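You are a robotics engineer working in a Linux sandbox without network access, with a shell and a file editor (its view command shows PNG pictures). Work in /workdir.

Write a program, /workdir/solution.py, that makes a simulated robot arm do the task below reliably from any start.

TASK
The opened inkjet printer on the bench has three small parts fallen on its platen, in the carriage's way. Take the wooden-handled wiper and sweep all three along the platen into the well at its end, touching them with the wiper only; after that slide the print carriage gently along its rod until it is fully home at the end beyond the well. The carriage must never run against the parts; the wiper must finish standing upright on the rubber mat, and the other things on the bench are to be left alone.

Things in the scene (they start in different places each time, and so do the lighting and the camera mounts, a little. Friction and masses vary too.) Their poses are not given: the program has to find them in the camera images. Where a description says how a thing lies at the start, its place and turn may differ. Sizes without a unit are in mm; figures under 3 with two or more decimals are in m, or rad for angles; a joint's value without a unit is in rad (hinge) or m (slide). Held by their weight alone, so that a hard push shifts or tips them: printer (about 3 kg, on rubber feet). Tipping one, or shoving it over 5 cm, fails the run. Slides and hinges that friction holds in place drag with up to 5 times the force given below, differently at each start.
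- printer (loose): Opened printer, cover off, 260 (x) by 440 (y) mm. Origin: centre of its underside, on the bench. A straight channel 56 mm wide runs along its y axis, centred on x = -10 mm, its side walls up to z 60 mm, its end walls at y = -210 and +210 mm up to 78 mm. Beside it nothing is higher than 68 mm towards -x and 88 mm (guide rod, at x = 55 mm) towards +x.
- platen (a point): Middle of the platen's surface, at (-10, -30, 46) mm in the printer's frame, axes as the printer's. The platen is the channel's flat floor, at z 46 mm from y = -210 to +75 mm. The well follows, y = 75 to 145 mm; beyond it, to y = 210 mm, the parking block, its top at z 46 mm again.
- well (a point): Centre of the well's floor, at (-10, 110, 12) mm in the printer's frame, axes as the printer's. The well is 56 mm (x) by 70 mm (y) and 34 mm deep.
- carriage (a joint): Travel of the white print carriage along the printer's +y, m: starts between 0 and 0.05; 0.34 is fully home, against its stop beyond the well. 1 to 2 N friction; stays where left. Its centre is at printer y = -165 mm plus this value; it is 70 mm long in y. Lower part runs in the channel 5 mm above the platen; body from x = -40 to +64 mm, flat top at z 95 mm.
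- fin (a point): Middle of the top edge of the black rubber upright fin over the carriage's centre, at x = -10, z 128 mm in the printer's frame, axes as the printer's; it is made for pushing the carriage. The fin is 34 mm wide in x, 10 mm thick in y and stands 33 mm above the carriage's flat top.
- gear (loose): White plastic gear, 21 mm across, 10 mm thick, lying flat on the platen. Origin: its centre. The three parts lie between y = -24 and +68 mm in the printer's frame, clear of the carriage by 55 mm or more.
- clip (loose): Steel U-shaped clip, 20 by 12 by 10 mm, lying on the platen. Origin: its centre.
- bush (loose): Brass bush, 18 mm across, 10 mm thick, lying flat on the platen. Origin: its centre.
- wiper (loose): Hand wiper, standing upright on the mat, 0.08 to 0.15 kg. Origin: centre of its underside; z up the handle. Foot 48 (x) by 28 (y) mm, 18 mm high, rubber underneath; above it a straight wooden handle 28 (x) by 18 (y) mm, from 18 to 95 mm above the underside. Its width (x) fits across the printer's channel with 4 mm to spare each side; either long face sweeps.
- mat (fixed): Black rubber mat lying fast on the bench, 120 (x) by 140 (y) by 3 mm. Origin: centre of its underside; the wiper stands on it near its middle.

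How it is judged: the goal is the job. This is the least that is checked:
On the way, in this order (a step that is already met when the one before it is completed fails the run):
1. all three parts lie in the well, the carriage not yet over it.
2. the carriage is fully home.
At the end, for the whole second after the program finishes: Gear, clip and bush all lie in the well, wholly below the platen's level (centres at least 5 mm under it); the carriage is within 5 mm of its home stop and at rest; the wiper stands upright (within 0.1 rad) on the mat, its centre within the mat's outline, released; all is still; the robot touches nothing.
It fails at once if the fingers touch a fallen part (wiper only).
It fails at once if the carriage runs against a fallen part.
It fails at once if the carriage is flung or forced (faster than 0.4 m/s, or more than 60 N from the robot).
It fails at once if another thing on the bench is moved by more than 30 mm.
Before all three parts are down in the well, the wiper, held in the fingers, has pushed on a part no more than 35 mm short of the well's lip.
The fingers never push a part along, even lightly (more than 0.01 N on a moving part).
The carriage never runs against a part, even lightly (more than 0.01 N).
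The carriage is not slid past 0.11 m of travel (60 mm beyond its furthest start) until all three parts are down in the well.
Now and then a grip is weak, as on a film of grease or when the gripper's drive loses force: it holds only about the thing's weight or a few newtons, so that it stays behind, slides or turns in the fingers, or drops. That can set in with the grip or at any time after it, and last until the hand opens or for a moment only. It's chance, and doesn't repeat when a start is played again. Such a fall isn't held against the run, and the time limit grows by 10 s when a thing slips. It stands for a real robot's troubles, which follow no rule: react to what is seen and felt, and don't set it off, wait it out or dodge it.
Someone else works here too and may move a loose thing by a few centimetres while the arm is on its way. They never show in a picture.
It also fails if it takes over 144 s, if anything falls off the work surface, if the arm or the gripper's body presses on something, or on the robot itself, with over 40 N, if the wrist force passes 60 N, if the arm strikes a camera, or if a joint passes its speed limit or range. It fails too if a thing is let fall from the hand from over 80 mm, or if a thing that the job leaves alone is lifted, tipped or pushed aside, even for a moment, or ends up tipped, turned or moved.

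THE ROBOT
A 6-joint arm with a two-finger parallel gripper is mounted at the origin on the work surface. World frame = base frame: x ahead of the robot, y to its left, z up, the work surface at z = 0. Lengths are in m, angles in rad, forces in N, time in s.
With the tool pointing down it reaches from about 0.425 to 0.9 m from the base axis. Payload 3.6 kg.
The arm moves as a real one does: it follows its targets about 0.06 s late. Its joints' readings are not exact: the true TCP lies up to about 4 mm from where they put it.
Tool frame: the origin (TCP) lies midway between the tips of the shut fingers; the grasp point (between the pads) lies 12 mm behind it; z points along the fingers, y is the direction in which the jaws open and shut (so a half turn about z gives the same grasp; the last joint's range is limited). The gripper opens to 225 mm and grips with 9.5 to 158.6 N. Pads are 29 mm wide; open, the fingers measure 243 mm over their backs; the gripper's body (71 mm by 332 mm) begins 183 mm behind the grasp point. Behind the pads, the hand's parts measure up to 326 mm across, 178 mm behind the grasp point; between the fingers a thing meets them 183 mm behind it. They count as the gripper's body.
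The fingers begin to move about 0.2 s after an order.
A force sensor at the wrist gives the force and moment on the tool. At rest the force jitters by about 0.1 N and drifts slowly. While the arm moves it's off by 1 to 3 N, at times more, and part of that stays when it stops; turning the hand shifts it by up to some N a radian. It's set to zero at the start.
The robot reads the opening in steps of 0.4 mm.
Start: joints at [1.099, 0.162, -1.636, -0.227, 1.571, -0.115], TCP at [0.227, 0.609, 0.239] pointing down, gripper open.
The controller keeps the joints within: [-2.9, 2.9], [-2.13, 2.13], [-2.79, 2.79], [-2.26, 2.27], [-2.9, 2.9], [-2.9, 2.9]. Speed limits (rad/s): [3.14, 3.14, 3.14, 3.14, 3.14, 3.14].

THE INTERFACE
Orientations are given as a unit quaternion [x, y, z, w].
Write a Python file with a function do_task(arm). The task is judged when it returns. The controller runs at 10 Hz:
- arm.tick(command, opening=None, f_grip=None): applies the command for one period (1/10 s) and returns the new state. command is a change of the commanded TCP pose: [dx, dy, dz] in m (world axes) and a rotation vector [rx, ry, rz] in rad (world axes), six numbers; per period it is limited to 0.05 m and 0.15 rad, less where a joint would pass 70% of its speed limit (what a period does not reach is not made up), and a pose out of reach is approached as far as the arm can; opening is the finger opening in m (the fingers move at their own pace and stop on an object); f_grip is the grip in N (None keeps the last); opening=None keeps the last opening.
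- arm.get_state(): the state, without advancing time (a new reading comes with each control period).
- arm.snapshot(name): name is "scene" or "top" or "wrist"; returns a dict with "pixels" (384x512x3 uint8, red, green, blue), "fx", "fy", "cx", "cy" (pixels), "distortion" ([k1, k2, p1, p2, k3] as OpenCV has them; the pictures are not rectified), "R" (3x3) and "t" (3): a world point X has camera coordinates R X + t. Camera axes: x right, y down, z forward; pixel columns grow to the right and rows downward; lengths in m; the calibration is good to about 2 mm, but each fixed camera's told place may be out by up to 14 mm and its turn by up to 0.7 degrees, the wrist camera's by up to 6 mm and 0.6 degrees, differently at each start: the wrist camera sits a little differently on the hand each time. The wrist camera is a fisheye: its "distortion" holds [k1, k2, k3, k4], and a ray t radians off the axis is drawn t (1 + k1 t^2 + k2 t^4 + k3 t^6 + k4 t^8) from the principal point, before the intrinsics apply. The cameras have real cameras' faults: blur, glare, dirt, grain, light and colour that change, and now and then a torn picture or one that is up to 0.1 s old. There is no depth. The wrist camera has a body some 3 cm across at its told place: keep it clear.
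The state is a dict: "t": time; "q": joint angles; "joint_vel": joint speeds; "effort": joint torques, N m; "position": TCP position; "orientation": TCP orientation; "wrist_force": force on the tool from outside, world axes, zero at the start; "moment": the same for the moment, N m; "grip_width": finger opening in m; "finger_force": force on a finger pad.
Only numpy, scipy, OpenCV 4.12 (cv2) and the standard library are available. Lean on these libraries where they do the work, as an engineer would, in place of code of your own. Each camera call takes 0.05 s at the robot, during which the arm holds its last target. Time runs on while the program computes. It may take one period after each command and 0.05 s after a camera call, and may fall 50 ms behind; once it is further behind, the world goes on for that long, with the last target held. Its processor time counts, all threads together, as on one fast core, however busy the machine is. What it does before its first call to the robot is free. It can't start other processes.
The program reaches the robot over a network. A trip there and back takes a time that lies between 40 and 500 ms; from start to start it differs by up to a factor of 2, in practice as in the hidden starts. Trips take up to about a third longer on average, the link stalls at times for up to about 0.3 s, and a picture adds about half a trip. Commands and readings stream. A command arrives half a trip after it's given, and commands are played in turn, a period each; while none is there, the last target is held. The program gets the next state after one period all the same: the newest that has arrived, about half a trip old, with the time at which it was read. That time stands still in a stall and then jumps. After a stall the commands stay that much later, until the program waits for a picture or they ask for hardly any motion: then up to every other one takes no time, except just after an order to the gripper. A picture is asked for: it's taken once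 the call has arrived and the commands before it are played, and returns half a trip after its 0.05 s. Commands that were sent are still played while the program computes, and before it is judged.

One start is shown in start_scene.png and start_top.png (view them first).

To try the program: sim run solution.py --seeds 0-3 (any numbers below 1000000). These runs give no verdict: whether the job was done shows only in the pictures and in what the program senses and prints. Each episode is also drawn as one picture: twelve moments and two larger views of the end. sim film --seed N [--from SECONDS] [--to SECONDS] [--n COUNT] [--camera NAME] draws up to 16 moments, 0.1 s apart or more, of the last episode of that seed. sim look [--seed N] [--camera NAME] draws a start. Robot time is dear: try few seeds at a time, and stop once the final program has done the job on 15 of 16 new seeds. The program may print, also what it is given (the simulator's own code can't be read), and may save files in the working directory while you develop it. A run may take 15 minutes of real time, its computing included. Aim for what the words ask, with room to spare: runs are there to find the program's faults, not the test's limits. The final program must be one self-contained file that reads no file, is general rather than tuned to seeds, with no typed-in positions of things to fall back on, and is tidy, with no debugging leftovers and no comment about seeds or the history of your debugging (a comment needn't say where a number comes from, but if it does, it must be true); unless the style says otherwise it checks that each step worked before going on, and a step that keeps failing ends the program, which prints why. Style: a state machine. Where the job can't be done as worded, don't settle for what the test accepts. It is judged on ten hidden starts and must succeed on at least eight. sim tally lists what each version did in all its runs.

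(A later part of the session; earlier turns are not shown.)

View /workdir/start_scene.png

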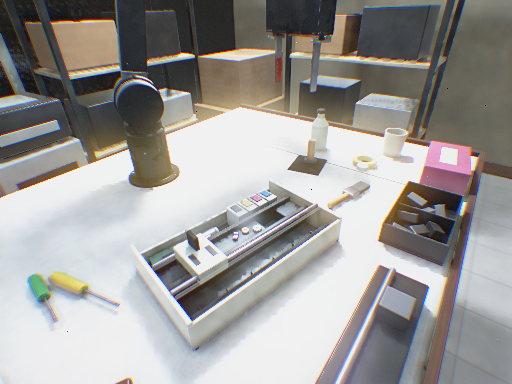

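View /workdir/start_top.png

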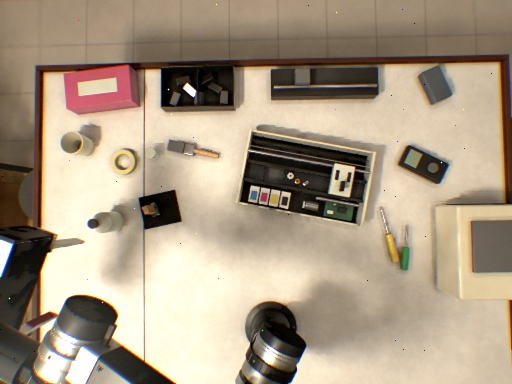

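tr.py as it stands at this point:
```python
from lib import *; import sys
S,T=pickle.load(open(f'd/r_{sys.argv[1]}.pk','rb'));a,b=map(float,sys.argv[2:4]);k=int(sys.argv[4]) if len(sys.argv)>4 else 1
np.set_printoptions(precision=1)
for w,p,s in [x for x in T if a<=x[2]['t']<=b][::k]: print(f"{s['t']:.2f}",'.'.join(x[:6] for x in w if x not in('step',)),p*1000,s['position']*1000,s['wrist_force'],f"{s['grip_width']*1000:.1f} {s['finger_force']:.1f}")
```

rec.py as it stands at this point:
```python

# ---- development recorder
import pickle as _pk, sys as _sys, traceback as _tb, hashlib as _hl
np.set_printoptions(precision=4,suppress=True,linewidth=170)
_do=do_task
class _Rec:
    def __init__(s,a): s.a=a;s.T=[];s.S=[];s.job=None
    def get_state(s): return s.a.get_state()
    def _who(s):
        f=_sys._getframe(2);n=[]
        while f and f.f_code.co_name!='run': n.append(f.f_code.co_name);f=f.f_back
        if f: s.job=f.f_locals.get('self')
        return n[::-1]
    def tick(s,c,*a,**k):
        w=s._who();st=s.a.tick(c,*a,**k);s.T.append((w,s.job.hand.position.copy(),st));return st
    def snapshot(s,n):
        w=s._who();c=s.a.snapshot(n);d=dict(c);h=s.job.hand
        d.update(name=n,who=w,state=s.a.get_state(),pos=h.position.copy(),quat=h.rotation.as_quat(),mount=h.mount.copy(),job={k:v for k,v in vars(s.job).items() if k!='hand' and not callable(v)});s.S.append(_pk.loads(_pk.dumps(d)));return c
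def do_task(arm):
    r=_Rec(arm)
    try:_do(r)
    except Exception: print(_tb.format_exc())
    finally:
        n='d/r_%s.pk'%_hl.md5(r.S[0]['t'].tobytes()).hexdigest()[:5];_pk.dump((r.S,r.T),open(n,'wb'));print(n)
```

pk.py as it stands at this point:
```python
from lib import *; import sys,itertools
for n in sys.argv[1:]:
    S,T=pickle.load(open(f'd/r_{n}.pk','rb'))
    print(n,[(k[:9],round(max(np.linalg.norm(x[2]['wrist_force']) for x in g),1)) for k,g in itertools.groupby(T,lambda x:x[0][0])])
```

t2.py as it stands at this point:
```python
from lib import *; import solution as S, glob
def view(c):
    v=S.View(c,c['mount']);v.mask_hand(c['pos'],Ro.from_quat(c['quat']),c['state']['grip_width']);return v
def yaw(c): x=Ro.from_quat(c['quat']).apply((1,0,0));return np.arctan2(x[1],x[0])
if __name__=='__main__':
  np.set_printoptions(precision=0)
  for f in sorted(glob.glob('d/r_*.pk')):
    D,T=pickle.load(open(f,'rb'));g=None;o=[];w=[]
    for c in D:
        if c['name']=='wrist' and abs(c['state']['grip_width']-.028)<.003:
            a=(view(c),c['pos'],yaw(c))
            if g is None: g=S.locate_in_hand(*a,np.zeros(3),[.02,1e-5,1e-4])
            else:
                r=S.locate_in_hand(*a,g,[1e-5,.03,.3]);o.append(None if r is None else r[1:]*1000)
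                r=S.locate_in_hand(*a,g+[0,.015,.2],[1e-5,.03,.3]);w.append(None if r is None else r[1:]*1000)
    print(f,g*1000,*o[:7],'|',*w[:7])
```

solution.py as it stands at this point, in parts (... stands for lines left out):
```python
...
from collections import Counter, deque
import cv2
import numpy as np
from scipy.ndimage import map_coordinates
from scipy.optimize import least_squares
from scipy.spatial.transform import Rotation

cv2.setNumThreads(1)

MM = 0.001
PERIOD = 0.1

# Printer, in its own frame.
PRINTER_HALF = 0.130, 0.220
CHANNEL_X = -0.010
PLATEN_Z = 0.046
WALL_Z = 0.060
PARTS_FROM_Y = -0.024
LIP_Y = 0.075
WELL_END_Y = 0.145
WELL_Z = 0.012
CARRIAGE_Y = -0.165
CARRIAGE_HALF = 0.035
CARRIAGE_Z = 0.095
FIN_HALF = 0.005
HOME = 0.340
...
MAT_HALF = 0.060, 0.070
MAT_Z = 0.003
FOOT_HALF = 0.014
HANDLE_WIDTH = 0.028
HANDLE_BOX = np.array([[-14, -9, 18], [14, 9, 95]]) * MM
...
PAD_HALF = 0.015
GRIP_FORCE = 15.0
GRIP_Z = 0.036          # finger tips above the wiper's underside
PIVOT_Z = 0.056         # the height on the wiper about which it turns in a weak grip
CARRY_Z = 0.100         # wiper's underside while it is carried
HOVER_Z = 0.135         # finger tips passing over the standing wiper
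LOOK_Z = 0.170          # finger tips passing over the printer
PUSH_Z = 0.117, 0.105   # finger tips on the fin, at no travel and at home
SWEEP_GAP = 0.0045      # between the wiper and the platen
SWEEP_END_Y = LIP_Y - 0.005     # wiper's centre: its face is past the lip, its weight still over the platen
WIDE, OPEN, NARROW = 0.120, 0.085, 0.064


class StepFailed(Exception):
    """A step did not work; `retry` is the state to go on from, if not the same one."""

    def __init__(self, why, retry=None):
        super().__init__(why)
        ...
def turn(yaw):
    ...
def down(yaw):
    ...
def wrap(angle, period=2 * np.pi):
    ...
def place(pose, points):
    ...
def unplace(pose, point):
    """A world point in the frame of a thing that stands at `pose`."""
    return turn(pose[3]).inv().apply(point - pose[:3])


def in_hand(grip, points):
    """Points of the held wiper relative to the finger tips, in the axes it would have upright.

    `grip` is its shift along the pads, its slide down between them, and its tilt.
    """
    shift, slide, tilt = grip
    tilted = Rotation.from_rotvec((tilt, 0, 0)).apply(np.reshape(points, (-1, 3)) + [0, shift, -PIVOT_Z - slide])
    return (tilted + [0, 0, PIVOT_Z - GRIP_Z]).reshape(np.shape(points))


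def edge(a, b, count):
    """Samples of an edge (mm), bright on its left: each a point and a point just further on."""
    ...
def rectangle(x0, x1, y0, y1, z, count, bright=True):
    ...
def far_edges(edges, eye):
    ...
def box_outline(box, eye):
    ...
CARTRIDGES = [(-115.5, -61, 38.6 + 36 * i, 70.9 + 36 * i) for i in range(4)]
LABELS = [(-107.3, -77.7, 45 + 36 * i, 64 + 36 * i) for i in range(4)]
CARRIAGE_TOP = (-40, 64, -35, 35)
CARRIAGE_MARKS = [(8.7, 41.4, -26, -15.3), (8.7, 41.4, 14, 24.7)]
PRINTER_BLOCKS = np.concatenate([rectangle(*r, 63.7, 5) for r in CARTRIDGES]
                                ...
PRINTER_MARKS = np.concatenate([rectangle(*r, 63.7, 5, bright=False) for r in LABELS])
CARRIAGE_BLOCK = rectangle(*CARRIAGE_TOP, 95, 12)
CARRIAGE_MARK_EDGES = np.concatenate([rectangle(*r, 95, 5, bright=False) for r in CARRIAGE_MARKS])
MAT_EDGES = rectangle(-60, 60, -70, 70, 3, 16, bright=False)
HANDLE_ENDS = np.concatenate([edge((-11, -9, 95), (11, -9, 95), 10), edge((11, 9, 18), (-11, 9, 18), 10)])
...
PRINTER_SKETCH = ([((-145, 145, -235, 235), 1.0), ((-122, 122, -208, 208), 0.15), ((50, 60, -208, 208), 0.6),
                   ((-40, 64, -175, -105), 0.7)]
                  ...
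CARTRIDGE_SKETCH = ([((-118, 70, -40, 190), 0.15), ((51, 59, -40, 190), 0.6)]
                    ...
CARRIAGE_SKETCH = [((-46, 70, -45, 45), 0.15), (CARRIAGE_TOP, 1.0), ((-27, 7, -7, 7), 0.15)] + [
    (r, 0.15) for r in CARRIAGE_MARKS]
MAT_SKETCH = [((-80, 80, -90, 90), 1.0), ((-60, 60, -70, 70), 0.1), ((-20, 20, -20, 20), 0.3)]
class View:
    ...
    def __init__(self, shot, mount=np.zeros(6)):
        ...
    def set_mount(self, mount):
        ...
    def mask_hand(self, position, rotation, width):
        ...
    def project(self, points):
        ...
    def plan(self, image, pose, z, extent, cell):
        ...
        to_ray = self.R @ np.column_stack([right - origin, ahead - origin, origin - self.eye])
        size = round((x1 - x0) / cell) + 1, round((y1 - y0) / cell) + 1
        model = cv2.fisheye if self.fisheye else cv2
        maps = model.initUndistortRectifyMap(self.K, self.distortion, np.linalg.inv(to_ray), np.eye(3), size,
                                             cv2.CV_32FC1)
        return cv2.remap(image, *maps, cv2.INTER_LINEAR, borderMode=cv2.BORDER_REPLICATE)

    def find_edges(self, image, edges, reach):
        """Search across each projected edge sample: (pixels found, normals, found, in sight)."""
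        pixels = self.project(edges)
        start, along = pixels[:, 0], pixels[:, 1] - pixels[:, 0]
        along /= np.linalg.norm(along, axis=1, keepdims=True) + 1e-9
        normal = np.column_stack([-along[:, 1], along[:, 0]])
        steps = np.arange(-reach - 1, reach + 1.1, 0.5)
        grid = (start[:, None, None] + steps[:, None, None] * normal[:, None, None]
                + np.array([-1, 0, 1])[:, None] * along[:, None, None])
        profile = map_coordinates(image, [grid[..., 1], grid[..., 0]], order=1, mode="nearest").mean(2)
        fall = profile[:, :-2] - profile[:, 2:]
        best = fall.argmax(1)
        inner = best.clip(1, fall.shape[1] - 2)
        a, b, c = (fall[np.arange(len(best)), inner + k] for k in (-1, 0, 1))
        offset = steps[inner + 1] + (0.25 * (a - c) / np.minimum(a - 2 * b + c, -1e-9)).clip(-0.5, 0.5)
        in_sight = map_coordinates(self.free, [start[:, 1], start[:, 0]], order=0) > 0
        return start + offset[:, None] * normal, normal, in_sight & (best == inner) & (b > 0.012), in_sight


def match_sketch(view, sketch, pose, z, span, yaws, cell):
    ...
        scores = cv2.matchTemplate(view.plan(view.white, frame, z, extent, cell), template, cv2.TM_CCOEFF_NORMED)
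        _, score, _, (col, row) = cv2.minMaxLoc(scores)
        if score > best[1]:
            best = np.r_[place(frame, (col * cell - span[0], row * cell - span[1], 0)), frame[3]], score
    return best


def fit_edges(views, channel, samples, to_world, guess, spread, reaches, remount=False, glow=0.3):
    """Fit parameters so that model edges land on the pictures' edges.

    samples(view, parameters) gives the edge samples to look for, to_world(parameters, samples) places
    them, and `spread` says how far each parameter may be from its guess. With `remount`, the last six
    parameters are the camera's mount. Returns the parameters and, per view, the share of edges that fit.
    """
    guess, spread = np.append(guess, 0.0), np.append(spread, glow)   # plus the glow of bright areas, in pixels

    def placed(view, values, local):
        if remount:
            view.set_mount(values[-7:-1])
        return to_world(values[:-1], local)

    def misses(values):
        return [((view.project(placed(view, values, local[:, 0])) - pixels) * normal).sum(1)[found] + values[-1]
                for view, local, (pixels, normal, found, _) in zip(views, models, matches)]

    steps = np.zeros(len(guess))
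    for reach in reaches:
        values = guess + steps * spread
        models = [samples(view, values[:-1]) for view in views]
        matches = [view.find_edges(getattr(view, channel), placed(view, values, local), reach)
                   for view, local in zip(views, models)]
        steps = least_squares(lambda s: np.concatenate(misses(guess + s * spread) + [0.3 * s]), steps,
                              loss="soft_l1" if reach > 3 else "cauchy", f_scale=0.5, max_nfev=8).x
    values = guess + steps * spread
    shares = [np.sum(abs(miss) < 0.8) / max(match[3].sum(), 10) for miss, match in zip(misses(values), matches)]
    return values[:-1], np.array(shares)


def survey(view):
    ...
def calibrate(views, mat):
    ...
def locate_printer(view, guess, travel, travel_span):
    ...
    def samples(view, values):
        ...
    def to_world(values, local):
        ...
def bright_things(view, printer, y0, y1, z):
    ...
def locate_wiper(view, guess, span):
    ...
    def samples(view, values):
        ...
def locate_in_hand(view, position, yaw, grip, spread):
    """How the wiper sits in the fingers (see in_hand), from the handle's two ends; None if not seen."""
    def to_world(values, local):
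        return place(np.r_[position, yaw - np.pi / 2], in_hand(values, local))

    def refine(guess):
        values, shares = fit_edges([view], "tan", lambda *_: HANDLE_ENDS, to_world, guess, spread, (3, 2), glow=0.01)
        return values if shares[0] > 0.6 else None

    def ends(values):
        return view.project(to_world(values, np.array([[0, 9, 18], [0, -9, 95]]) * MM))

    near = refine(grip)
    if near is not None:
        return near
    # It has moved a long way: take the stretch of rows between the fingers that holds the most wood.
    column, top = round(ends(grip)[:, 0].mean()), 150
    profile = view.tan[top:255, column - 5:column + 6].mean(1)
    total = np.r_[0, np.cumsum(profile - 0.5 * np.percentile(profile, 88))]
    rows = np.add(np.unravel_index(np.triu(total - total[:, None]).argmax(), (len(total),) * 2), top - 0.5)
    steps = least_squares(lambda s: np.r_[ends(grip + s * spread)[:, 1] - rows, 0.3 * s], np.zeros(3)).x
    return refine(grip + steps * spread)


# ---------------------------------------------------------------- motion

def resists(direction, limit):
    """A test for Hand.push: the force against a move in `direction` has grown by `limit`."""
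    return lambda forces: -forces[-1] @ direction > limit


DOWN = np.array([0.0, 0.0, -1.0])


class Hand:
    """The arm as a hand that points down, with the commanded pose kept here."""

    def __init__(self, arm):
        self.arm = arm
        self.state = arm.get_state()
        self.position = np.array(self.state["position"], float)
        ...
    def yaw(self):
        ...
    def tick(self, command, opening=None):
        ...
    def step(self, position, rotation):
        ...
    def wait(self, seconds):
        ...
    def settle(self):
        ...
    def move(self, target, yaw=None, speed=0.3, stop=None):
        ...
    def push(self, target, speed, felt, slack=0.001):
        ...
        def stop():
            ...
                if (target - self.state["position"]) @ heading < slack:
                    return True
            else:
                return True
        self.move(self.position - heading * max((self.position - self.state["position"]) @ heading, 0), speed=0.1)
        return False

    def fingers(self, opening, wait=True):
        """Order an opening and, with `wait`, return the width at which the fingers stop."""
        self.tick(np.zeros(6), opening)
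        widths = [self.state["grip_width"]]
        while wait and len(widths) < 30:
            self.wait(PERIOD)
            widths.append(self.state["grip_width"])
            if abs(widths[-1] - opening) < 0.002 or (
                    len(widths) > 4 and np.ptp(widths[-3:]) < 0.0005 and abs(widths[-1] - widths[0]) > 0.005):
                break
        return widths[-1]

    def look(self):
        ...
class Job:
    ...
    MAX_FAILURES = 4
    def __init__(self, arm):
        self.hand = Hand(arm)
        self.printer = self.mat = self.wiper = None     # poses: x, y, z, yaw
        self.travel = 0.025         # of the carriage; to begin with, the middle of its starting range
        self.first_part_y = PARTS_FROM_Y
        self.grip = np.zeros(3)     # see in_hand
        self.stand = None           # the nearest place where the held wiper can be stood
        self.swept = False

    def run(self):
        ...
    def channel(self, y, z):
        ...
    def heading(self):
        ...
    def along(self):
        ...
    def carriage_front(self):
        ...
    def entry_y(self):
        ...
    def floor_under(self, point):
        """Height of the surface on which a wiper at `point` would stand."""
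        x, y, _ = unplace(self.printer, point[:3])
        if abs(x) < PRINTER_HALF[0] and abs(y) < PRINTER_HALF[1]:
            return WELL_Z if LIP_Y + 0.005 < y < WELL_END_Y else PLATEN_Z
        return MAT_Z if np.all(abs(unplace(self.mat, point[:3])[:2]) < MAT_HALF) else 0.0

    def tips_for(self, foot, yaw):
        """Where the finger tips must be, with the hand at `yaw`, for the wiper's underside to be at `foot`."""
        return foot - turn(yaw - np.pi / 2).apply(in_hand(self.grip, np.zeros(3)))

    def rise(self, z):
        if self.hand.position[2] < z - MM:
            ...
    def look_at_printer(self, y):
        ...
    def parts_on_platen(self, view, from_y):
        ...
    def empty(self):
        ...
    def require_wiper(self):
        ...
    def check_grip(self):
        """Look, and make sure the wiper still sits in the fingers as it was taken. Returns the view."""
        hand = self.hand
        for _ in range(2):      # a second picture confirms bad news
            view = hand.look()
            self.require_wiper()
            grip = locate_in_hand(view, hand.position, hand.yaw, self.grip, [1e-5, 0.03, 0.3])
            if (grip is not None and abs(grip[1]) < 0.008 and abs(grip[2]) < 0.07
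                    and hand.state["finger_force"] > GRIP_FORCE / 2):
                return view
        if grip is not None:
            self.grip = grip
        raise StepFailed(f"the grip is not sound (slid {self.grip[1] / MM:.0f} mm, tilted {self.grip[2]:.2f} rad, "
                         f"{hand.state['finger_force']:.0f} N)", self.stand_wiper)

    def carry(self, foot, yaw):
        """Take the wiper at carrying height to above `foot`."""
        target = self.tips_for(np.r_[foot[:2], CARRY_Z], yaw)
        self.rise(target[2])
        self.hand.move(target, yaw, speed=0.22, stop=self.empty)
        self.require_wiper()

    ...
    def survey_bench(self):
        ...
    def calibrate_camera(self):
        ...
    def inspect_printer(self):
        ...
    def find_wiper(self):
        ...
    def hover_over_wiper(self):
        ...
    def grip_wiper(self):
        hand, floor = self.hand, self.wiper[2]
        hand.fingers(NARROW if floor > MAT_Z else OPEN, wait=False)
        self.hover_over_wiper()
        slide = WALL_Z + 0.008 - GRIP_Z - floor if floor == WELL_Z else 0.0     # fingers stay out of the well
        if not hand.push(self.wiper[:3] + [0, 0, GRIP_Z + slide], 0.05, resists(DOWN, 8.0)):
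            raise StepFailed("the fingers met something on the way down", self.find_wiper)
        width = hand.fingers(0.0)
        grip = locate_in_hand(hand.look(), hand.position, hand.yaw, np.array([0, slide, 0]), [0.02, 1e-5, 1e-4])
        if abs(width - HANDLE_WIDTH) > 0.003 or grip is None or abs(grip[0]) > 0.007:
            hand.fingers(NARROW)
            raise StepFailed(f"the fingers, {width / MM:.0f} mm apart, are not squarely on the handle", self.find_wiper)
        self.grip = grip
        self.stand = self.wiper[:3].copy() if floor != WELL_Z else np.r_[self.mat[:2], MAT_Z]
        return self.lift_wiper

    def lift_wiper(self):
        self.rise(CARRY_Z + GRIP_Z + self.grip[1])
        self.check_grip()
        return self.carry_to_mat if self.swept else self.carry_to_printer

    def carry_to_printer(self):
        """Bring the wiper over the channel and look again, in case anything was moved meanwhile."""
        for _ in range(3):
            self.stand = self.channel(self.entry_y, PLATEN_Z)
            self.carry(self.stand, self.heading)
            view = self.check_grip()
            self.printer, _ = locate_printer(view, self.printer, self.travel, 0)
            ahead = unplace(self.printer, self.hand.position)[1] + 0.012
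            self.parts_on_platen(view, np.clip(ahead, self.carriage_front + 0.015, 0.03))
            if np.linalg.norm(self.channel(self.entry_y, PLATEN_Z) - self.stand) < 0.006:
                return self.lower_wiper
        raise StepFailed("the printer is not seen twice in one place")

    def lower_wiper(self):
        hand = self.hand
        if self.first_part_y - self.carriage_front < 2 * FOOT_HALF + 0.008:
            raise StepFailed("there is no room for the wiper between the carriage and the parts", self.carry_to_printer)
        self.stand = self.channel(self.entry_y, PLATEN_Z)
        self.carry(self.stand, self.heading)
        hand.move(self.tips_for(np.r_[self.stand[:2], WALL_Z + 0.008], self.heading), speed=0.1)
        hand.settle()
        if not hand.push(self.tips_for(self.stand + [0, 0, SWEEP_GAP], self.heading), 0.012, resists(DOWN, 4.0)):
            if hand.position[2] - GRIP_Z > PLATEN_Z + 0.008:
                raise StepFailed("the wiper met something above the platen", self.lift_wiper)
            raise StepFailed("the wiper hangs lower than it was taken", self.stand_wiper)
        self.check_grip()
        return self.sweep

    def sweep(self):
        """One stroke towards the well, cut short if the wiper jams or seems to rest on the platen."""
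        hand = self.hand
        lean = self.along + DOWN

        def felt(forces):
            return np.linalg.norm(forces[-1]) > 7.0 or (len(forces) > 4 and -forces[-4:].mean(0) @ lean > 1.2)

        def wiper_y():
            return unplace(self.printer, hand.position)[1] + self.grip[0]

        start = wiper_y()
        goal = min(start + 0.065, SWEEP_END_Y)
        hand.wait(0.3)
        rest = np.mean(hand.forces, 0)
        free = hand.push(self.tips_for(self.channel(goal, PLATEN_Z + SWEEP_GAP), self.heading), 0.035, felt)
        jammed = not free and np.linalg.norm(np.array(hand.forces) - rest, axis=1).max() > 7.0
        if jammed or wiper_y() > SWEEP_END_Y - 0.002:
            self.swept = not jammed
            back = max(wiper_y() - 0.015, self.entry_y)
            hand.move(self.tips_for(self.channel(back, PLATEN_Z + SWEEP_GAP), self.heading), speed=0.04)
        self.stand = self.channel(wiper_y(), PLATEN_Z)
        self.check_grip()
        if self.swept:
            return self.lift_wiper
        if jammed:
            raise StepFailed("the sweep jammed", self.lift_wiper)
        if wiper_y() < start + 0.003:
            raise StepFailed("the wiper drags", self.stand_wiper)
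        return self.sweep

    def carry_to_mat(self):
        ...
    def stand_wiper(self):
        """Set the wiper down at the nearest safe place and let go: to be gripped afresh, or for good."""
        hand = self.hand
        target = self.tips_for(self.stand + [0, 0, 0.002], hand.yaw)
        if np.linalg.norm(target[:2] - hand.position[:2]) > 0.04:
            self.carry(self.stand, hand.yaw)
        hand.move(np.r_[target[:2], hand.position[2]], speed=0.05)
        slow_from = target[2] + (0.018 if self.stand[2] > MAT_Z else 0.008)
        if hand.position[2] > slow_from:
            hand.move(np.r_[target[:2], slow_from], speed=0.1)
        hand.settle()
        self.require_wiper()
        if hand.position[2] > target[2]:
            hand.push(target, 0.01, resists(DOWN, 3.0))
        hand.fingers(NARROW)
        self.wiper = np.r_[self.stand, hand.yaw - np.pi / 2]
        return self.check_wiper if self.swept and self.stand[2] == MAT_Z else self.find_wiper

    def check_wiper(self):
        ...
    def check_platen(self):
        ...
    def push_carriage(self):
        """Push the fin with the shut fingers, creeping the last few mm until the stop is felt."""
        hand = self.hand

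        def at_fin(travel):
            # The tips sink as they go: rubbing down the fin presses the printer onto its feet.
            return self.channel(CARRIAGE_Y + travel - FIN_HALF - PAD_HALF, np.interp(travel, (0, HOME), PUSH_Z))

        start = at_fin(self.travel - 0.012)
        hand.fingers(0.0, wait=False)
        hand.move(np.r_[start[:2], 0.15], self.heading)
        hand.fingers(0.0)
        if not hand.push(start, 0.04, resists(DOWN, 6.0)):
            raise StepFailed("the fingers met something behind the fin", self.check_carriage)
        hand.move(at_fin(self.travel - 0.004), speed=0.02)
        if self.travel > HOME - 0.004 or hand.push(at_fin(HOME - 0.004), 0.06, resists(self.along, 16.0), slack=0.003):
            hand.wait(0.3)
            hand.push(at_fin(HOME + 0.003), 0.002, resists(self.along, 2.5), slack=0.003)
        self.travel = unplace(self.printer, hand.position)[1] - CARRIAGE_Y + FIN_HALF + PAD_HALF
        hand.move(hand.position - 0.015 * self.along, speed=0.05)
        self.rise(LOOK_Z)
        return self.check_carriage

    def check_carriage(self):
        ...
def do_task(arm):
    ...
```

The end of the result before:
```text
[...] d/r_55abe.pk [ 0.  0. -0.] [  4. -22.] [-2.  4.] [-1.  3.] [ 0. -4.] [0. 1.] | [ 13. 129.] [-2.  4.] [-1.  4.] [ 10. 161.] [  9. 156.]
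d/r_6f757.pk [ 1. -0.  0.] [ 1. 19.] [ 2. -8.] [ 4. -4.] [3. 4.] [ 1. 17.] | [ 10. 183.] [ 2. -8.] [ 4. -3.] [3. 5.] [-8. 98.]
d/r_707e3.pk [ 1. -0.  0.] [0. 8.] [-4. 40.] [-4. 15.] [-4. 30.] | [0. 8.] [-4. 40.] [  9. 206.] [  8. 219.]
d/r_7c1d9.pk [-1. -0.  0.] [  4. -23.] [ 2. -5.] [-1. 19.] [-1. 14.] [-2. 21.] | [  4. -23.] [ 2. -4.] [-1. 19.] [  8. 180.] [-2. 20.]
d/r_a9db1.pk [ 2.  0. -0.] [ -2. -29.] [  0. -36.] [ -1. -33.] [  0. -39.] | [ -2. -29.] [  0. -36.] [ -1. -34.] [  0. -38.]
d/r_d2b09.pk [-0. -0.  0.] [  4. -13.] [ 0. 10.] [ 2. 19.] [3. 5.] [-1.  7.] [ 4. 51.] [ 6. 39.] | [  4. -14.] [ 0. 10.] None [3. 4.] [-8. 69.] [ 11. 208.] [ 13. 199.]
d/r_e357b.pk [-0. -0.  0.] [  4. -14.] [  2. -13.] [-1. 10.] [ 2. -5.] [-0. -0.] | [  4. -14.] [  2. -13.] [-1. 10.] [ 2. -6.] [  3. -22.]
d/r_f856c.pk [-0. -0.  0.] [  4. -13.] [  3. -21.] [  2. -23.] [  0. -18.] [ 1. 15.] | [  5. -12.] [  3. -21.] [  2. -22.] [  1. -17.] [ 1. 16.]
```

```bash
cd /workdir; python3 - <<'E'
s=open('solution.py').read()
s=s.replace("def find_edges(self, image, edges, reach):","def find_edges(self, image, edges, reach, contrast=0.012):")
s=s.replace("in_sight & (best == inner) & (b > 0.012), in_sight","in_sight & (best == inner) & (b > contrast), in_sight")
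s=s.replace("remount=False, glow=0.3):","remount=False, glow=0.3, contrast=0.012):")
s=s.replace("placed(view, values, local), reach)","placed(view, values, local), reach, contrast)")
s=s.replace("(3, 2), glow=0.01)","(3, 2),\n                                   glow=0.01, contrast=0.035)")
open('solution.py','w').write(s)
E
python3 t2.py
```

```text
d/r_0854d.pk [-1. -0.  0.] [  5. -24.] [  4. -26.] [-3. 31.] [ 1. -4.] [ 0. 12.] | [  5. -23.] [  4. -28.] [-3. 32.] [ 1. -4.] [ 0. 12.]
d/r_23c07.pk [ 0. -0.  0.] [  4. -21.] [ 1. -0.] [ 3. -6.] [ 2. -9.] [1. 9.] | [  4. -19.] [ 2. -1.] [ 3. -5.] [ 2. -8.] [ 1. 10.]
d/r_55abe.pk [ 0.  0. -0.] [  4. -22.] [-2.  4.] [-1.  3.] [ 0. -4.] [0. 1.] | [  4. -22.] [-2.  4.] [-1.  4.] [ 0. -3.] [0. 2.]
d/r_6f757.pk [ 1. -0.  0.] [ 1. 19.] [ 2. -8.] [ 4. -4.] [3. 4.] [ 1. 18.] | [-7. 99.] [ 2. -8.] [ 4. -3.] [3. 5.] [-8. 98.]
d/r_707e3.pk [ 1. -0.  0.] [0. 9.] [-4. 40.] [-4. 15.] [-4. 30.] | [0. 9.] [-4. 40.] [  8. 203.] [-4. 31.]
d/r_7c1d9.pk [-1. -0.  0.] [  4. -23.] [ 2. -5.] [-1. 19.] [-1. 14.] [-2. 21.] | [  4. -23.] [ 2. -4.] [-1. 19.] [-1. 14.] [-2. 20.]
d/r_a9db1.pk [ 2.  0. -0.] [ -2. -29.] [  0. -36.] [ -1. -33.] [  0. -39.] | [ -2. -29.] [  0. -36.] [ -1. -34.] [  0. -38.]
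d/r_d2b09.pk [-0. -0.  0.] [  4. -13.] [ 0. 10.] [ 2. 19.] [3. 5.] [-1.  7.] [ 4. 51.] [ 6. 39.] | [  4. -14.] [ 0. 10.] None [3. 4.] [-8. 69.] [ -4. 137.] [ 13. 200.]
d/r_e357b.pk [-0. -0.  0.] [  4. -14.] [  2. -13.] [-1. 10.] [ 2. -5.] [-0. -0.] | [  4. -14.] [  2. -13.] [-1. 10.] [ 2. -6.] [  3. -22.]
d/r_f856c.pk [-0. -0.  0.] [  4. -13.] [  3. -21.] [  2. -23.] [  0. -18.] [ 1. 15.] | [  5. -12.] [  3. -21.] [  2. -22.] [  1. -17.] [ 1. 16.]
```

```bash
cd /workdir; python3 - <<'E'
s=open('rec.py').read()
s=s.replace("""w=s._who();st=s.a.tick(c,*a,**k);""","""w=s._who()
        if INJ and w[0]==INJ[0] and s.job.swept==INJ[1]:
            s.n=getattr(s,'n',0)+1
            if s.n==INJ[2]: a=(0.031,15.);s.off=INJ[3];print('   INJECT',s.a.get_state()['t'],s.job.hand.position)
        if getattr(s,'off',None) is not None:
            if s.off==0: a=(0.,15.)
            s.off-=1
        st=s.a.tick(c,*a,**k);""")
open('rec.py','w').write(s)
E
cat > inj.sh <<'E'
(cat solution.py; echo "INJ=$2"; cat rec.py) > dev.py; sim run dev.py --seeds $1
E
bash inj.sh 10 "('lift_wiper',False,2,3)"; bash inj.sh 11 "('sweep',False,14,999)"; bash inj.sh 12 "('lower_wiper',False,3,2)"
```

```text
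seed 10: ran (128.42 s, 2.44 s of it while the program computed)
  peaks (forces smoothed over 0.04 s; joint_speed as a share of its limit): {'wrist_N': 13.26, 'joint_speed': 0.47}
  printed:
      0.0 s  survey_bench
      0.0 s  calibrate_camera
     19.0 s  inspect_printer
     22.4 s  find_wiper
     27.9 s  grip_wiper
             the fingers, 28 mm apart, are not squarely on the handle
     34.5 s  find_wiper
     39.3 s  grip_wiper
             the fingers, 29 mm apart, are not squarely on the handle
     45.7 s  find_wiper
     50.4 s  grip_wiper
     55.9 s  lift_wiper
       INJECT 56.0 [0.4976 0.319  0.0498]
             the grip is not sound (slid 47 mm, tilted -0.00 rad, 15 N)
     59.5 s  stand_wiper
     63.5 s  find_wiper
     67.7 s  grip_wiper
     73.1 s  lift_wiper
     75.4 s  carry_to_printer
     79.5 s  lower_wiper
     84.3 s  sweep
     88.3 s  sweep
     92.5 s  lift_wiper
     94.5 s  carry_to_mat
     98.0 s  stand_wiper
    102.5 s  check_wiper
    105.0 s  check_platen
    109.3 s  push_carriage
    124.7 s  check_carriage
             carriage seen at 339.9 mm
    Done: the parts are in the well, the carriage is home and the wiper stands on the mat.
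    d/r_a869c.pk
seed 10 drawn, picture: /workdir/pics/film_16_10.png
1 run
seed 11: stopped at 59.60 s: the force at the wrist passed 60 N (59.6 s, 1.06 s of it while the program computed)
  peaks (forces smoothed over 0.04 s; joint_speed as a share of its limit): {'wrist_N': 60.52, 'joint_speed': 0.44}
  printed:
      0.0 s  survey_bench
      0.0 s  calibrate_camera
     17.2 s  inspect_printer
     20.9 s  find_wiper
     26.4 s  grip_wiper
             the fingers, 28 mm apart, are not squarely on the handle
     32.0 s  find_wiper
     36.4 s  grip_wiper
     41.0 s  lift_wiper
     43.1 s  carry_to_printer
     47.5 s  lower_wiper
     51.9 s  sweep
       INJECT 53.1417 [ 0.392  -0.1978  0.0865]
             the grip is not sound (slid -23 mm, tilted -0.05 rad, 0 N)
     56.5 s  stand_wiper
    d/r_8082c.pk
seed 11 drawn, picture: /workdir/pics/film_17_11.png
1 run
seed 12: stopped at 64.83 s: the force at the wrist passed 60 N (64.83 s, 1.08 s of it while the program computed)
  peaks (forces smoothed over 0.04 s; joint_speed as a share of its limit): {'wrist_N': 62.15, 'joint_speed': 0.39}
  printed:
      0.0 s  survey_bench
      0.0 s  calibrate_camera
     18.0 s  inspect_printer
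     20.8 s  find_wiper
     26.5 s  grip_wiper
             the fingers, 28 mm apart, are not squarely on the handle
     32.4 s  find_wiper
     38.9 s  grip_wiper
     43.8 s  lift_wiper
     46.0 s  carry_to_printer
     49.4 s  lower_wiper
       INJECT 49.7667 [ 0.577  -0.0294  0.128 ]
     56.4 s  sweep
             the grip is not sound (slid -23 mm, tilted -0.10 rad, 15 N)
     60.4 s  stand_wiper
    d/r_ac7e4.pk
seed 12 drawn, picture: /workdir/pics/film_18_12.png
1 run
```

```bash
cd /workdir; python3 - <<'E'
from t2 import *
I=[]
for n in ('a869c','8082c','ac7e4'):
    D,T=pickle.load(open(f'd/r_{n}.pk','rb'));R=[]
    for c in D:
        if c['who'][0] in('grip_wiper','sweep','lower_wiper'):
            v=view(c)
            if c['who'][0]=='grip_wiper':
                print(n,S.locate_in_hand(v,c['pos'],yaw(c),np.zeros(3),[.02,1e-5,1e-4]), S.fit_edges([v],'tan',lambda *_:S.HANDLE_ENDS,lambda val,l:S.place(np.r_[c['pos'],yaw(c)-np.pi/2],S.in_hand(val,l)),np.zeros(3),[.02,.02,1e-4],(3,2),glow=.01,contrast=.035),c['mount'])
            R.append(cv2.putText(cv2.resize(np.hstack([norm(c['pixels'],.8)[160:255,222:272],np.dstack([np.clip(v.tan*600,0,255).astype(np.uint8)[160:255,235:260]]*3)]),None,fx=4,fy=4,interpolation=cv2.INTER_CUBIC),f"{c['state']['t']:.0f}"+c['who'][0],(0,20),0,.7,(0,0,255),2))
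    I.append(np.hstack((R+[R[0]*0]*6)[:6]))
cv2.imwrite('m.png',np.vstack(I))
E
python3 tr.py 8082c 52.8 55 1; python3 tr.py ac7e4 49.5 59 3
```

View /workdir/m.png

```text
a869c None (array([ 0.0031, -0.0095,  0.    ]), array([1.])) [-0.0003 -0.0035 -0.0013 -0.0029  0.0032  0.0025]
a869c None (array([ 0.0029, -0.0088,  0.    ]), array([0.9444])) [-0.0003 -0.0035 -0.0013 -0.0029  0.0032  0.0025]
a869c [-0.0003 -0.      0.    ] (array([ 0.0006, -0.0026,  0.    ]), array([1.])) [-0.0003 -0.0035 -0.0013 -0.0029  0.0032  0.0025]
a869c [-0.0005 -0.      0.    ] (array([ 0.0014, -0.005 ,  0.    ]), array([1.])) [-0.0003 -0.0035 -0.0013 -0.0029  0.0032  0.0025]
8082c None (array([ 0.0031, -0.0123,  0.    ]), array([1.])) [-0.0025  0.0096  0.0049  0.0007  0.0042  0.0019]
8082c [-0.0011 -0.      0.    ] (array([ 0.002 , -0.0081,  0.    ]), array([1.])) [-0.0025  0.0096  0.0049  0.0007  0.0042  0.0019]
ac7e4 None (array([ 0.0021, -0.0093,  0.    ]), array([0.875])) [-0.0018 -0.0047  0.0046  0.0008 -0.0005 -0.0051]
ac7e4 [ 0.0005 -0.      0.    ] (array([ 0.0026, -0.0066,  0.    ]), array([1.])) [-0.0018 -0.0047  0.0046  0.0008 -0.0005 -0.0051]
52.83 sweep.push.move.tick [ 389.3 -211.2   86.5] [ 387.2 -223.9   85.9] [ 0.  -0.5 -0.6] 28.0 15.0
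52.89 sweep.push.move.tick [ 390.  -207.8   86.5] [ 387.9 -221.8   86.5] [-0.1 -0.1 -0.3] 28.0 15.0
53.04 sweep.push.move.tick [ 390.6 -204.5   86.5] [ 389.5 -217.    87.4] [-0.3 -0.1 -0.6] 28.0 15.0
53.14 sweep.push.move.tick [ 391.3 -201.1   86.5] [ 390.1 -213.6   87.6] [ 0.2 -0.2 -0.7] 28.0 15.0
53.23 sweep.push.move.tick [ 392.  -197.8   86.5] [ 390.2 -210.9   87.4] [-0.5 -0.4 -0.8] 28.0 15.0
53.35 sweep.push.move.tick [ 392.6 -194.4   86.5] [ 390.8 -206.7   87.2] [-0.3  0.2 -0.1] 28.0 15.0
53.42 sweep.push.move.tick [ 393.3 -191.    86.5] [ 391.1 -204.3   87.2] [-0.3 -0.4 -0.7] 28.0 15.0
53.56 sweep.push.move.tick [ 393.9 -187.7   86.5] [ 391.9 -199.9   87.1] [-0.2 -0.1 -0.6] 28.0 15.0
53.58 sweep.push.move.tick [ 394.6 -184.3   86.5] [ 392.  -199.3   87.1] [-0.1  0.  -0.7] 28.0 15.0
53.58 sweep.push.move.tick [ 395.2 -181.    86.5] [ 392.  -199.3   87.1] [-0.1  0.  -0.7] 28.0 15.0
53.77 sweep.push.move.tick [ 395.9 -177.6   86.5] [ 393.3 -192.9   87.2] [-0.3 -0.2 -0.3] 30.4 0.0
53.95 sweep.push.move.tick [ 396.6 -174.3   86.5] [ 393.7 -190.5   87.1] [-0.   0.2  0.4] 31.2 0.0
54.04 sweep.push.move.tick [ 397.2 -170.9   86.5] [ 394.  -189.5   87.2] [ 0.1 -0.7  0.4] 31.2 0.0
54.12 sweep.push.wait.tick [ 397.2 -170.9   86.5] [ 394.4 -186.8   87.1] [ 0.2 -0.2  0.7] 31.2 0.0
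54.25 sweep.push.move.tick [ 396.4 -174.9   86.5] [ 395.1 -182.4   87. ] [-0.1  0.2  0.5] 31.2 0.0
54.29 sweep.push.move.tick [ 394.9 -182.8   86.5] [ 395.4 -181.    87. ] [-0.4  0.   0.3] 31.2 0.0
54.39 sweep.push.move.tick [ 394.1 -186.8   86.5] [ 396.1 -177.6   87. ] [-0.4  0.2  0.5] 31.2 0.0
54.51 sweep.check_.look.wait.tick [ 394.1 -186.8   86.5] [ 396.8 -173.7   87. ] [0.2 0.2 0.6] 31.2 0.0
54.58 sweep.check_.look.wait.tick [ 394.1 -186.8   86.5] [ 397.3 -171.3   87. ] [0.8 3.4 0.9] 31.2 0.0
54.74 sweep.check_.look.wait.tick [ 394.1 -186.8   86.5] [ 395.8 -174.5   87. ] [0.6 0.3 0.5] 31.2 0.0
54.84 sweep.check_.look.wait.tick [ 394.1 -186.8   86.5] [ 392.8 -180.1   86. ] [-0.3 -0.2  0.3] 31.2 0.3
54.95 sweep.check_.look.wait.tick [ 394.1 -186.8   86.5] [ 391.7 -183.2   85.3] [-0.1 -0.7  0.1] 31.2 0.0
49.67 lower_.carry.move.tick [577.  -29.4 136. ] [576.8 -29.2 136.6] [-0.2  0.2 -0.4] 28.0 15.0
49.97 lower_.move.tick [577.  -29.4 120. ] [576.8 -29.2 136.5] [-0.1  0.1 -0.4] 28.0 15.0
50.27 lower_.move.tick [577.  -29.4 104. ] [578.5 -29.5 134.1] [ 1.  -0.8  1.2] 28.0 15.0
50.46 lower_.settle.wait.tick [577.  -29.4 104. ] [579.  -29.6 122.5] [0.7 0.4 0.5] 30.1 0.0
50.87 lower_.settle.wait.tick [577.  -29.4 104. ] [579.4 -29.7 106.9] [-14.    1.9  31.7] 28.0 15.1
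51.17 lower_.settle.wait.tick [577.  -29.4 104. ] [579.4 -29.7 106.9] [-14.2   2.   31.8] 28.0 15.1
51.48 lower_.settle.wait.tick [577.  -29.4 104. ] [579.4 -29.7 106.9] [-13.9   2.   32. ] 28.0 15.1
51.77 lower_.settle.wait.tick [577.  -29.4 104. ] [579.4 -29.7 106.9] [-14.1   2.   31.7] 28.0 15.1
52.03 lower_.settle.wait.tick [577.  -29.4 104. ] [579.4 -29.7 106.9] [-14.1   1.8  31.7] 28.0 15.1
52.38 lower_.push.move.tick [577.  -29.4 102.8] [579.4 -29.7 106.9] [-14.2   1.8  31.8] 28.0 15.1
52.66 lower_.push.move.tick [577.  -29.4  99.3] [579.4 -29.7 106.9] [-14.    2.   31.8] 28.0 15.1
52.96 lower_.push.move.tick [577.  -29.4  95.8] [579.4 -29.8 105. ] [-14.    2.3  31.2] 28.0 15.1
53.26 lower_.push.move.tick [577.  -29.4  92.3] [579.3 -29.8 101.4] [-15.3   2.3  31.8] 28.0 15.1
53.54 lower_.push.move.tick [577.  -29.4  88.8] [579.2 -29.8  98.3] [-15.2   2.3  31.8] 28.0 15.1
53.86 lower_.push.wait.tick [577.  -29.4  86.5] [579.1 -29.8  94.5] [-15.5   2.3  31.4] 28.0 15.1
54.18 lower_.push.wait.tick [577.  -29.4  86.5] [579.  -29.8  90.6] [-15.5   2.4  30.5] 28.0 15.1
54.42 lower_.push.wait.tick [577.  -29.4  86.5] [579.  -29.8  89.4] [-16.8   2.8  32.8] 28.0 15.1
54.75 lower_.push.wait.tick [577.  -29.4  86.5] [579.  -29.8  89.4] [-16.8   2.5  32.9] 28.0 15.1
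55.08 lower_.push.wait.tick [577.  -29.4  86.5] [579.  -29.8  89.4] [-16.8   2.5  33.1] 28.0 15.1
55.38 lower_.check_.look.wait.tick [577.  -29.4  86.5] [579.  -29.8  89.4] [-16.8   2.7  32.8] 28.0 15.1
55.67 lower_.check_.look.wait.tick [577.  -29.4  86.5] [579.  -29.8  89.4] [-16.7   2.6  32.8] 28.0 15.1
56.67 sweep.wait.tick [577.  -29.4  86.5] [579.  -29.8  89.4] [-16.6   2.6  32.9] 28.0 15.1
57.01 sweep.push.move.tick [577.9 -22.6  86.5] [579.  -29.8  89.4] [-16.6   2.6  33. ] 28.0 15.1
57.29 sweep.push.move.tick [579.2 -12.4  86.5] [579.  -29.8  89.4] [-16.9   0.7  32.7] 28.0 15.1
57.62 sweep.push.move.tick [578.7 -15.6  86.5] [579.5 -22.5  88.6] [-0.3 -6.7 20.5] 28.0 15.0
57.87 sweep.push.move.tick [577.  -28.9  86.5] [579.9 -13.8  87.8] [ 7.8 -2.6 16.4] 28.0 15.0
58.22 sweep.check_.look.wait.tick [577.  -29.4  86.5] [579.5 -22.8  87.5] [0.1 3.  5.1] 28.0 15.0
58.48 sweep.check_.look.wait.tick [577.  -29.4  86.5] [578.7 -29.   87.1] [1.8 3.1 5.7] 28.0 15.0
```

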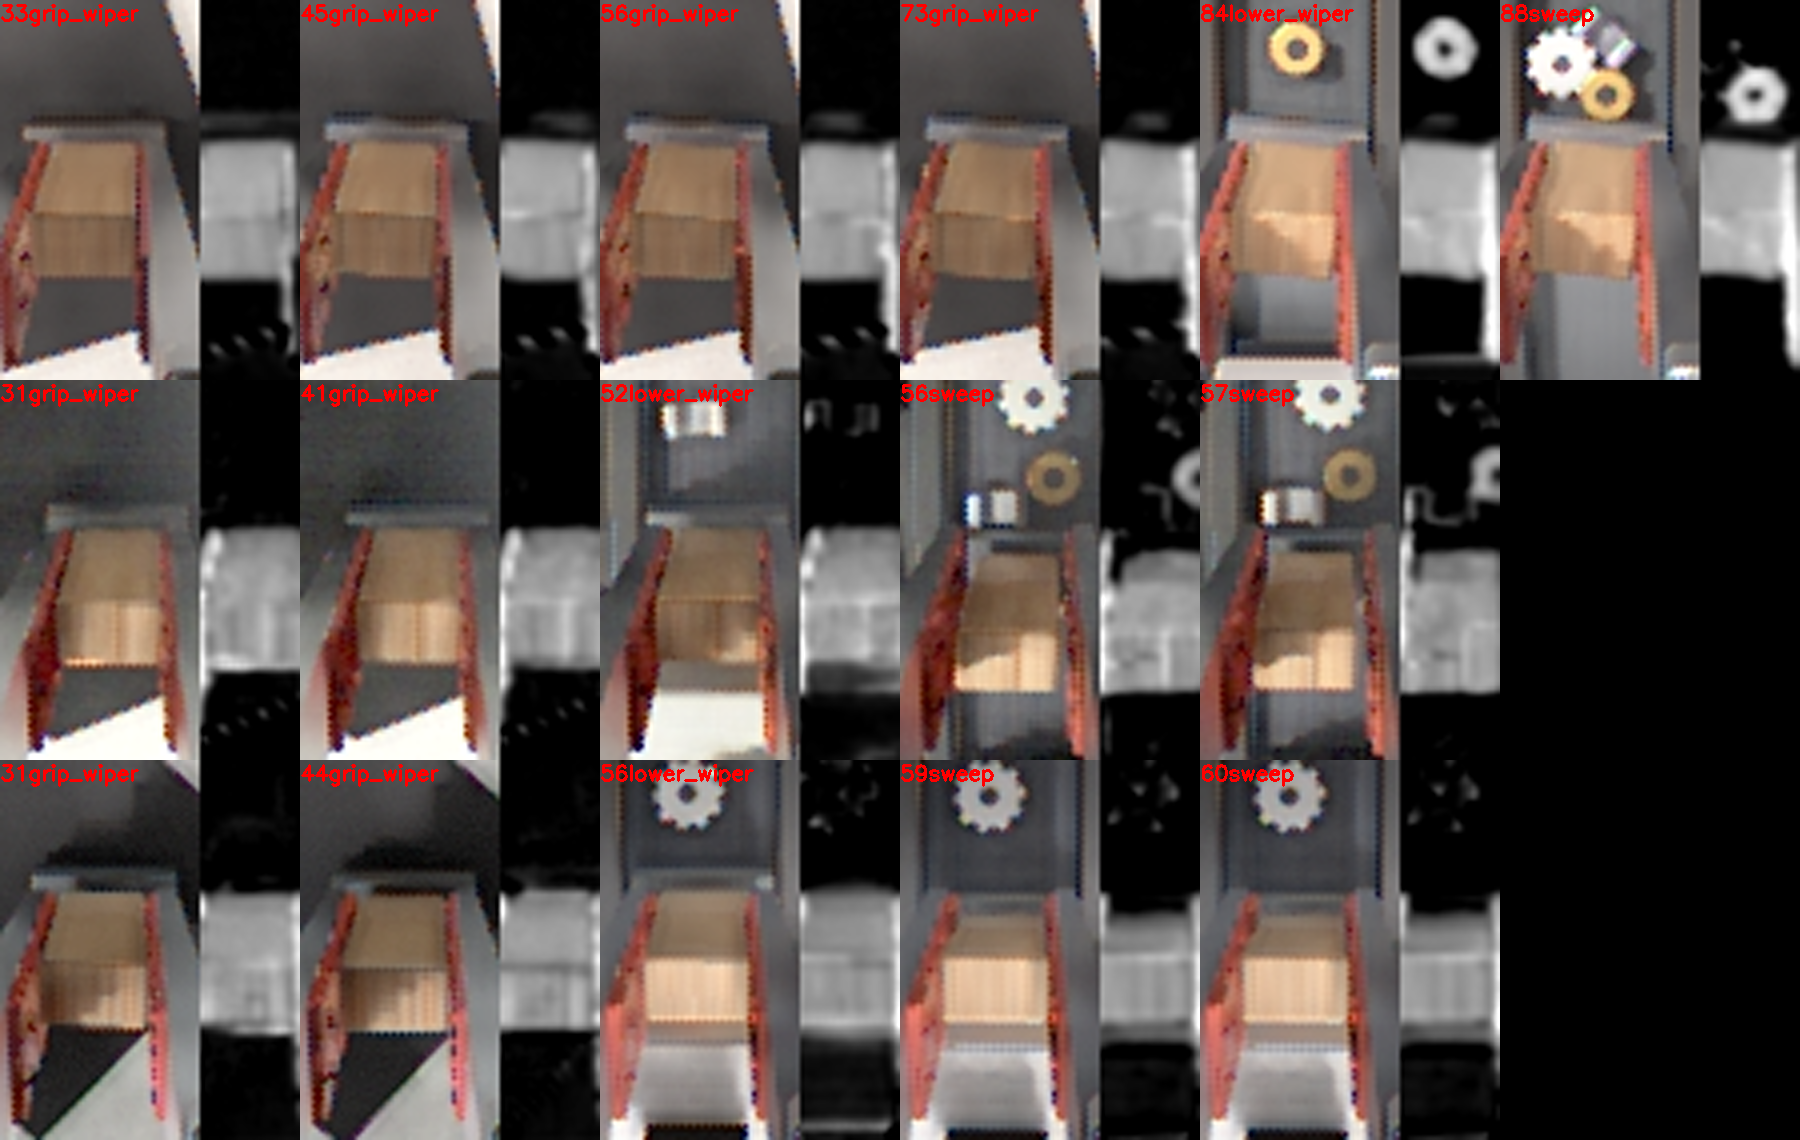

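```bash
cd /workdir; python3 - <<'E'
s=open('solution.py').read()
def R(a,b,n=1):
    global s
    assert s.count(a)>=1,a
    s=s.replace(a,b)
R('''    `grip` is its shift along the pads, its slide down between them, and its tilt.
    """
    shift, slide, tilt = grip
''','''    `grip` begins with its shift along the pads, its slide down between them, and its tilt.
    """
    shift, slide, tilt = grip[:3]
''')
R('''    """How the wiper sits in the fingers (see in_hand), from the handle's two ends; None if not seen."""
    def to_world(values, local):
        return place(np.r_[position, yaw - np.pi / 2], in_hand(values, local))
''','''    """How the wiper sits in the fingers, from the handle's two ends in the picture; None if not seen.

    The parameters are those of in_hand, then how much thicker the handle looks than it is. Two ends
    settle two of them: `spread` says which.
    """
    def to_world(values, local):
        grown = local + np.sign(local) * [0, values[3], 0]
        return place(np.r_[position, yaw - np.pi / 2], in_hand(values, grown))
''')
R("0.3 * s], np.zeros(3)).x","0.3 * s], np.zeros(4)).x")
R('''DOWN = np.array([0.0, 0.0, -1.0])


''','')
R('''WIDE, OPEN, NARROW = 0.120, 0.085, 0.064
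''','''WIDE, OPEN, NARROW = 0.120, 0.085, 0.064     # finger openings
''')
R("PERIOD = 0.1\n","PERIOD = 0.1\nUP = np.array([0.0, 0.0, 1.0])\n")
R('''    def fingers(self''','''    def descend(self, z, speed, limit):
        """Go down to z; False if the hand meets `limit` more force on the way, or is already bearing down."""
        def felt(forces):
            return forces[-1, 2] > limit or self.forces[-1][2] > limit + 6.0

        return self.push(np.r_[self.position[:2], z], speed, felt)

    def fingers(self''')
R('''        self.grip = np.zeros(3)     # see in_hand
''','''        self.grip = None            # how the held wiper was last seen to sit: see locate_in_hand
''')
a=s.index("    def tips_for(");b=s.index("    def rise(")
s=s[:a]+'''    def tips_for(self, foot):
        """Where the finger tips must be for the wiper's underside to be at `foot`."""
        return foot + (GRIP_Z + max(self.grip[1], 0.0)) * UP

'''+s[b:]
R("self.grip, [1e-5, 0.03, 0.3])","self.grip, [1e-5, 0.03, 0.3, 1e-5])")
R("abs(grip[1]) < 0.008 and","-0.012 < grip[1] < 0.008 and")
R("self.tips_for(np.r_[foot[:2], CARRY_Z], yaw)","self.tips_for(np.r_[foot[:2], CARRY_Z])")
R("hand.push(self.wiper[:3] + [0, 0, GRIP_Z + slide], 0.05, resists(DOWN, 8.0))","hand.descend(floor + GRIP_Z + slide, 0.05, 8.0)")
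R("np.array([0, slide, 0]), [0.02, 1e-5, 1e-4])","np.array([0, slide, 0, 0]), [0.02, 1e-5, 1e-4, 0.002])")
a=s.index("        hand.move(self.tips_for(np.r_[self.stand[:2], WALL_Z");b=s.index("    def sweep(self)")
s=s[:a]+'''        free = hand.descend(WALL_Z + 0.008 + GRIP_Z, 0.08, 8.0) and hand.descend(
            PLATEN_Z + SWEEP_GAP + GRIP_Z, 0.012, 4.0)
        self.check_grip()
        if free:
            return self.sweep
        if hand.position[2] - GRIP_Z > PLATEN_Z + 0.008:
            raise StepFailed("the wiper met something above the platen", self.lift_wiper)
        raise StepFailed("the wiper hangs lower than it was taken", self.stand_wiper)

'''+s[b:]
R("lean = self.along + DOWN","drag = UP - self.along      # a wiper that rests on the platen is borne up and held back")
R("-forces[-4:].mean(0) @ lean","forces[-4:].mean(0) @ drag")
R('''        def wiper_y():
            return unplace(self.printer, hand.position)[1] + self.grip[0]
''','''        def wiper_y():
            return unplace(self.printer, hand.position)[1]
''')
R("self.tips_for(self.channel(goal, PLATEN_Z + SWEEP_GAP), self.heading)","self.tips_for(self.channel(goal, PLATEN_Z + SWEEP_GAP))")
R("self.tips_for(self.channel(back, PLATEN_Z + SWEEP_GAP), self.heading)","self.tips_for(self.channel(back, PLATEN_Z + SWEEP_GAP))")
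R('''        self.stand = self.channel(wiper_y(), PLATEN_Z)
        self.check_grip()
''','''        try:
            self.check_grip()
        finally:    # a slipped wiper trails: it is to be stood where its foot is
            foot_y = wiper_y() + min(in_hand(self.grip, np.zeros(3))[1], 0.0)
            self.stand = self.channel(max(foot_y, self.entry_y), PLATEN_Z)
''')
a=s.index("        target = self.tips_for(self.stand + [0, 0, 0.002]");b=s.index("        hand.fingers(NARROW)\n        self.wiper = np.r_")
s=s[:a]+'''        target = self.tips_for(self.stand + 0.002 * UP)
        if np.linalg.norm(target[:2] - hand.position[:2]) > 0.05:
            self.carry(self.stand, hand.yaw)
        hand.move(np.r_[target[:2], hand.position[2]], speed=0.04)
        hand.settle()
        slow_from = target[2] + (0.018 if self.stand[2] > MAT_Z else 0.008)
        free = hand.position[2] <= slow_from or hand.descend(slow_from, 0.08, 8.0)
        if free and hand.position[2] > target[2]:
            hand.descend(target[2], 0.012, 3.0)
'''+s[b:]
R("hand.push(start, 0.04, resists(DOWN, 6.0))","hand.descend(start[2], 0.04, 6.0)")
open('solution.py','w').write(s)
E
sed -i 's/np.zeros(3),\[.02,1e-5,1e-4\]/np.zeros(4),[.02,1e-5,1e-4,.002]/; s/\[1e-5,.03,.3\]/[1e-5,.03,.3,1e-5]/g; s/g+\[0,.015,.2\]/g+[0,.015,.2,0]/; s/r\[1:\]/r[1:3]/g; s/if g is None: g=/if c["who"][0] in("pick_wiper","grip_wiper"): g=/; s/,.|.,\*w\[:7\]//' t2.py; python3 t2.py
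```

```text
d/r_0854d.pk [-1. -0.  0.  0.] [  5. -27.] [  4. -30.] [-3. 27.] [ 1. -8.] [0. 8.]
d/r_23c07.pk [ 0. -0.  0.  0.] [  4. -27.] [ 1. -7.] [  3. -13.] [  2. -16.] [1. 3.]
d/r_55abe.pk [ 0.  0. -0. -0.] [  3. -21.] [-2.  6.] [-1.  6.] [-0. -1.] [0. 2.]
d/r_6f757.pk [ 1. -0.  0.  1.] [1. 2.] [  2. -26.] [  3. -20.] [  2. -12.] [-0.  1.]
d/r_707e3.pk [-0. -0.  0.  1.] [  6. -24.] [  6. -20.] [1. 9.] [  2. -15.] [ 1. -6.]
d/r_7c1d9.pk [-1. -0.  0.  0.] [  4. -29.] [  2. -10.] [-1. 12.] [-1.  8.] [-2. 14.]
d/r_8082c.pk [-1. -0.  0.  1.] [  4. -24.] [  2. -28.] [  3. -18.]
d/r_a869c.pk [-0. -0.  0.  0.] [48. -8.] [47. -6.] [  4. -22.] [ 1. -4.] [  2. -12.] [ 3. -9.] [  2. -18.]
d/r_a9db1.pk [ 2.  0. -0. -1.] [-2. 14.] [-3.  3.] [-1. -4.] [-2. -2.] [ -1. -12.]
d/r_ac7e4.pk [ 1. -0.  0.  1.] [ 1. 15.] [-2. -8.] [-2. -1.] [ -25. -116.] [ -25. -116.]
d/r_d2b09.pk [-0. -0.  0.  0.] [  5. -26.] [ 0. -2.] [3. 7.] [ 3. -9.] [-1. -6.] [ 5. 39.] [ 6. 26.]
d/r_e357b.pk [-0. -0.  0.  0.] [  4. -21.] [  2. -19.] [-1.  3.] [  2. -11.] [-0. -7.]
d/r_f856c.pk [-0. -0.  0.  0.] [  4. -25.] [  2. -33.] [  1. -35.] [ -0. -31.] [0. 2.]
```

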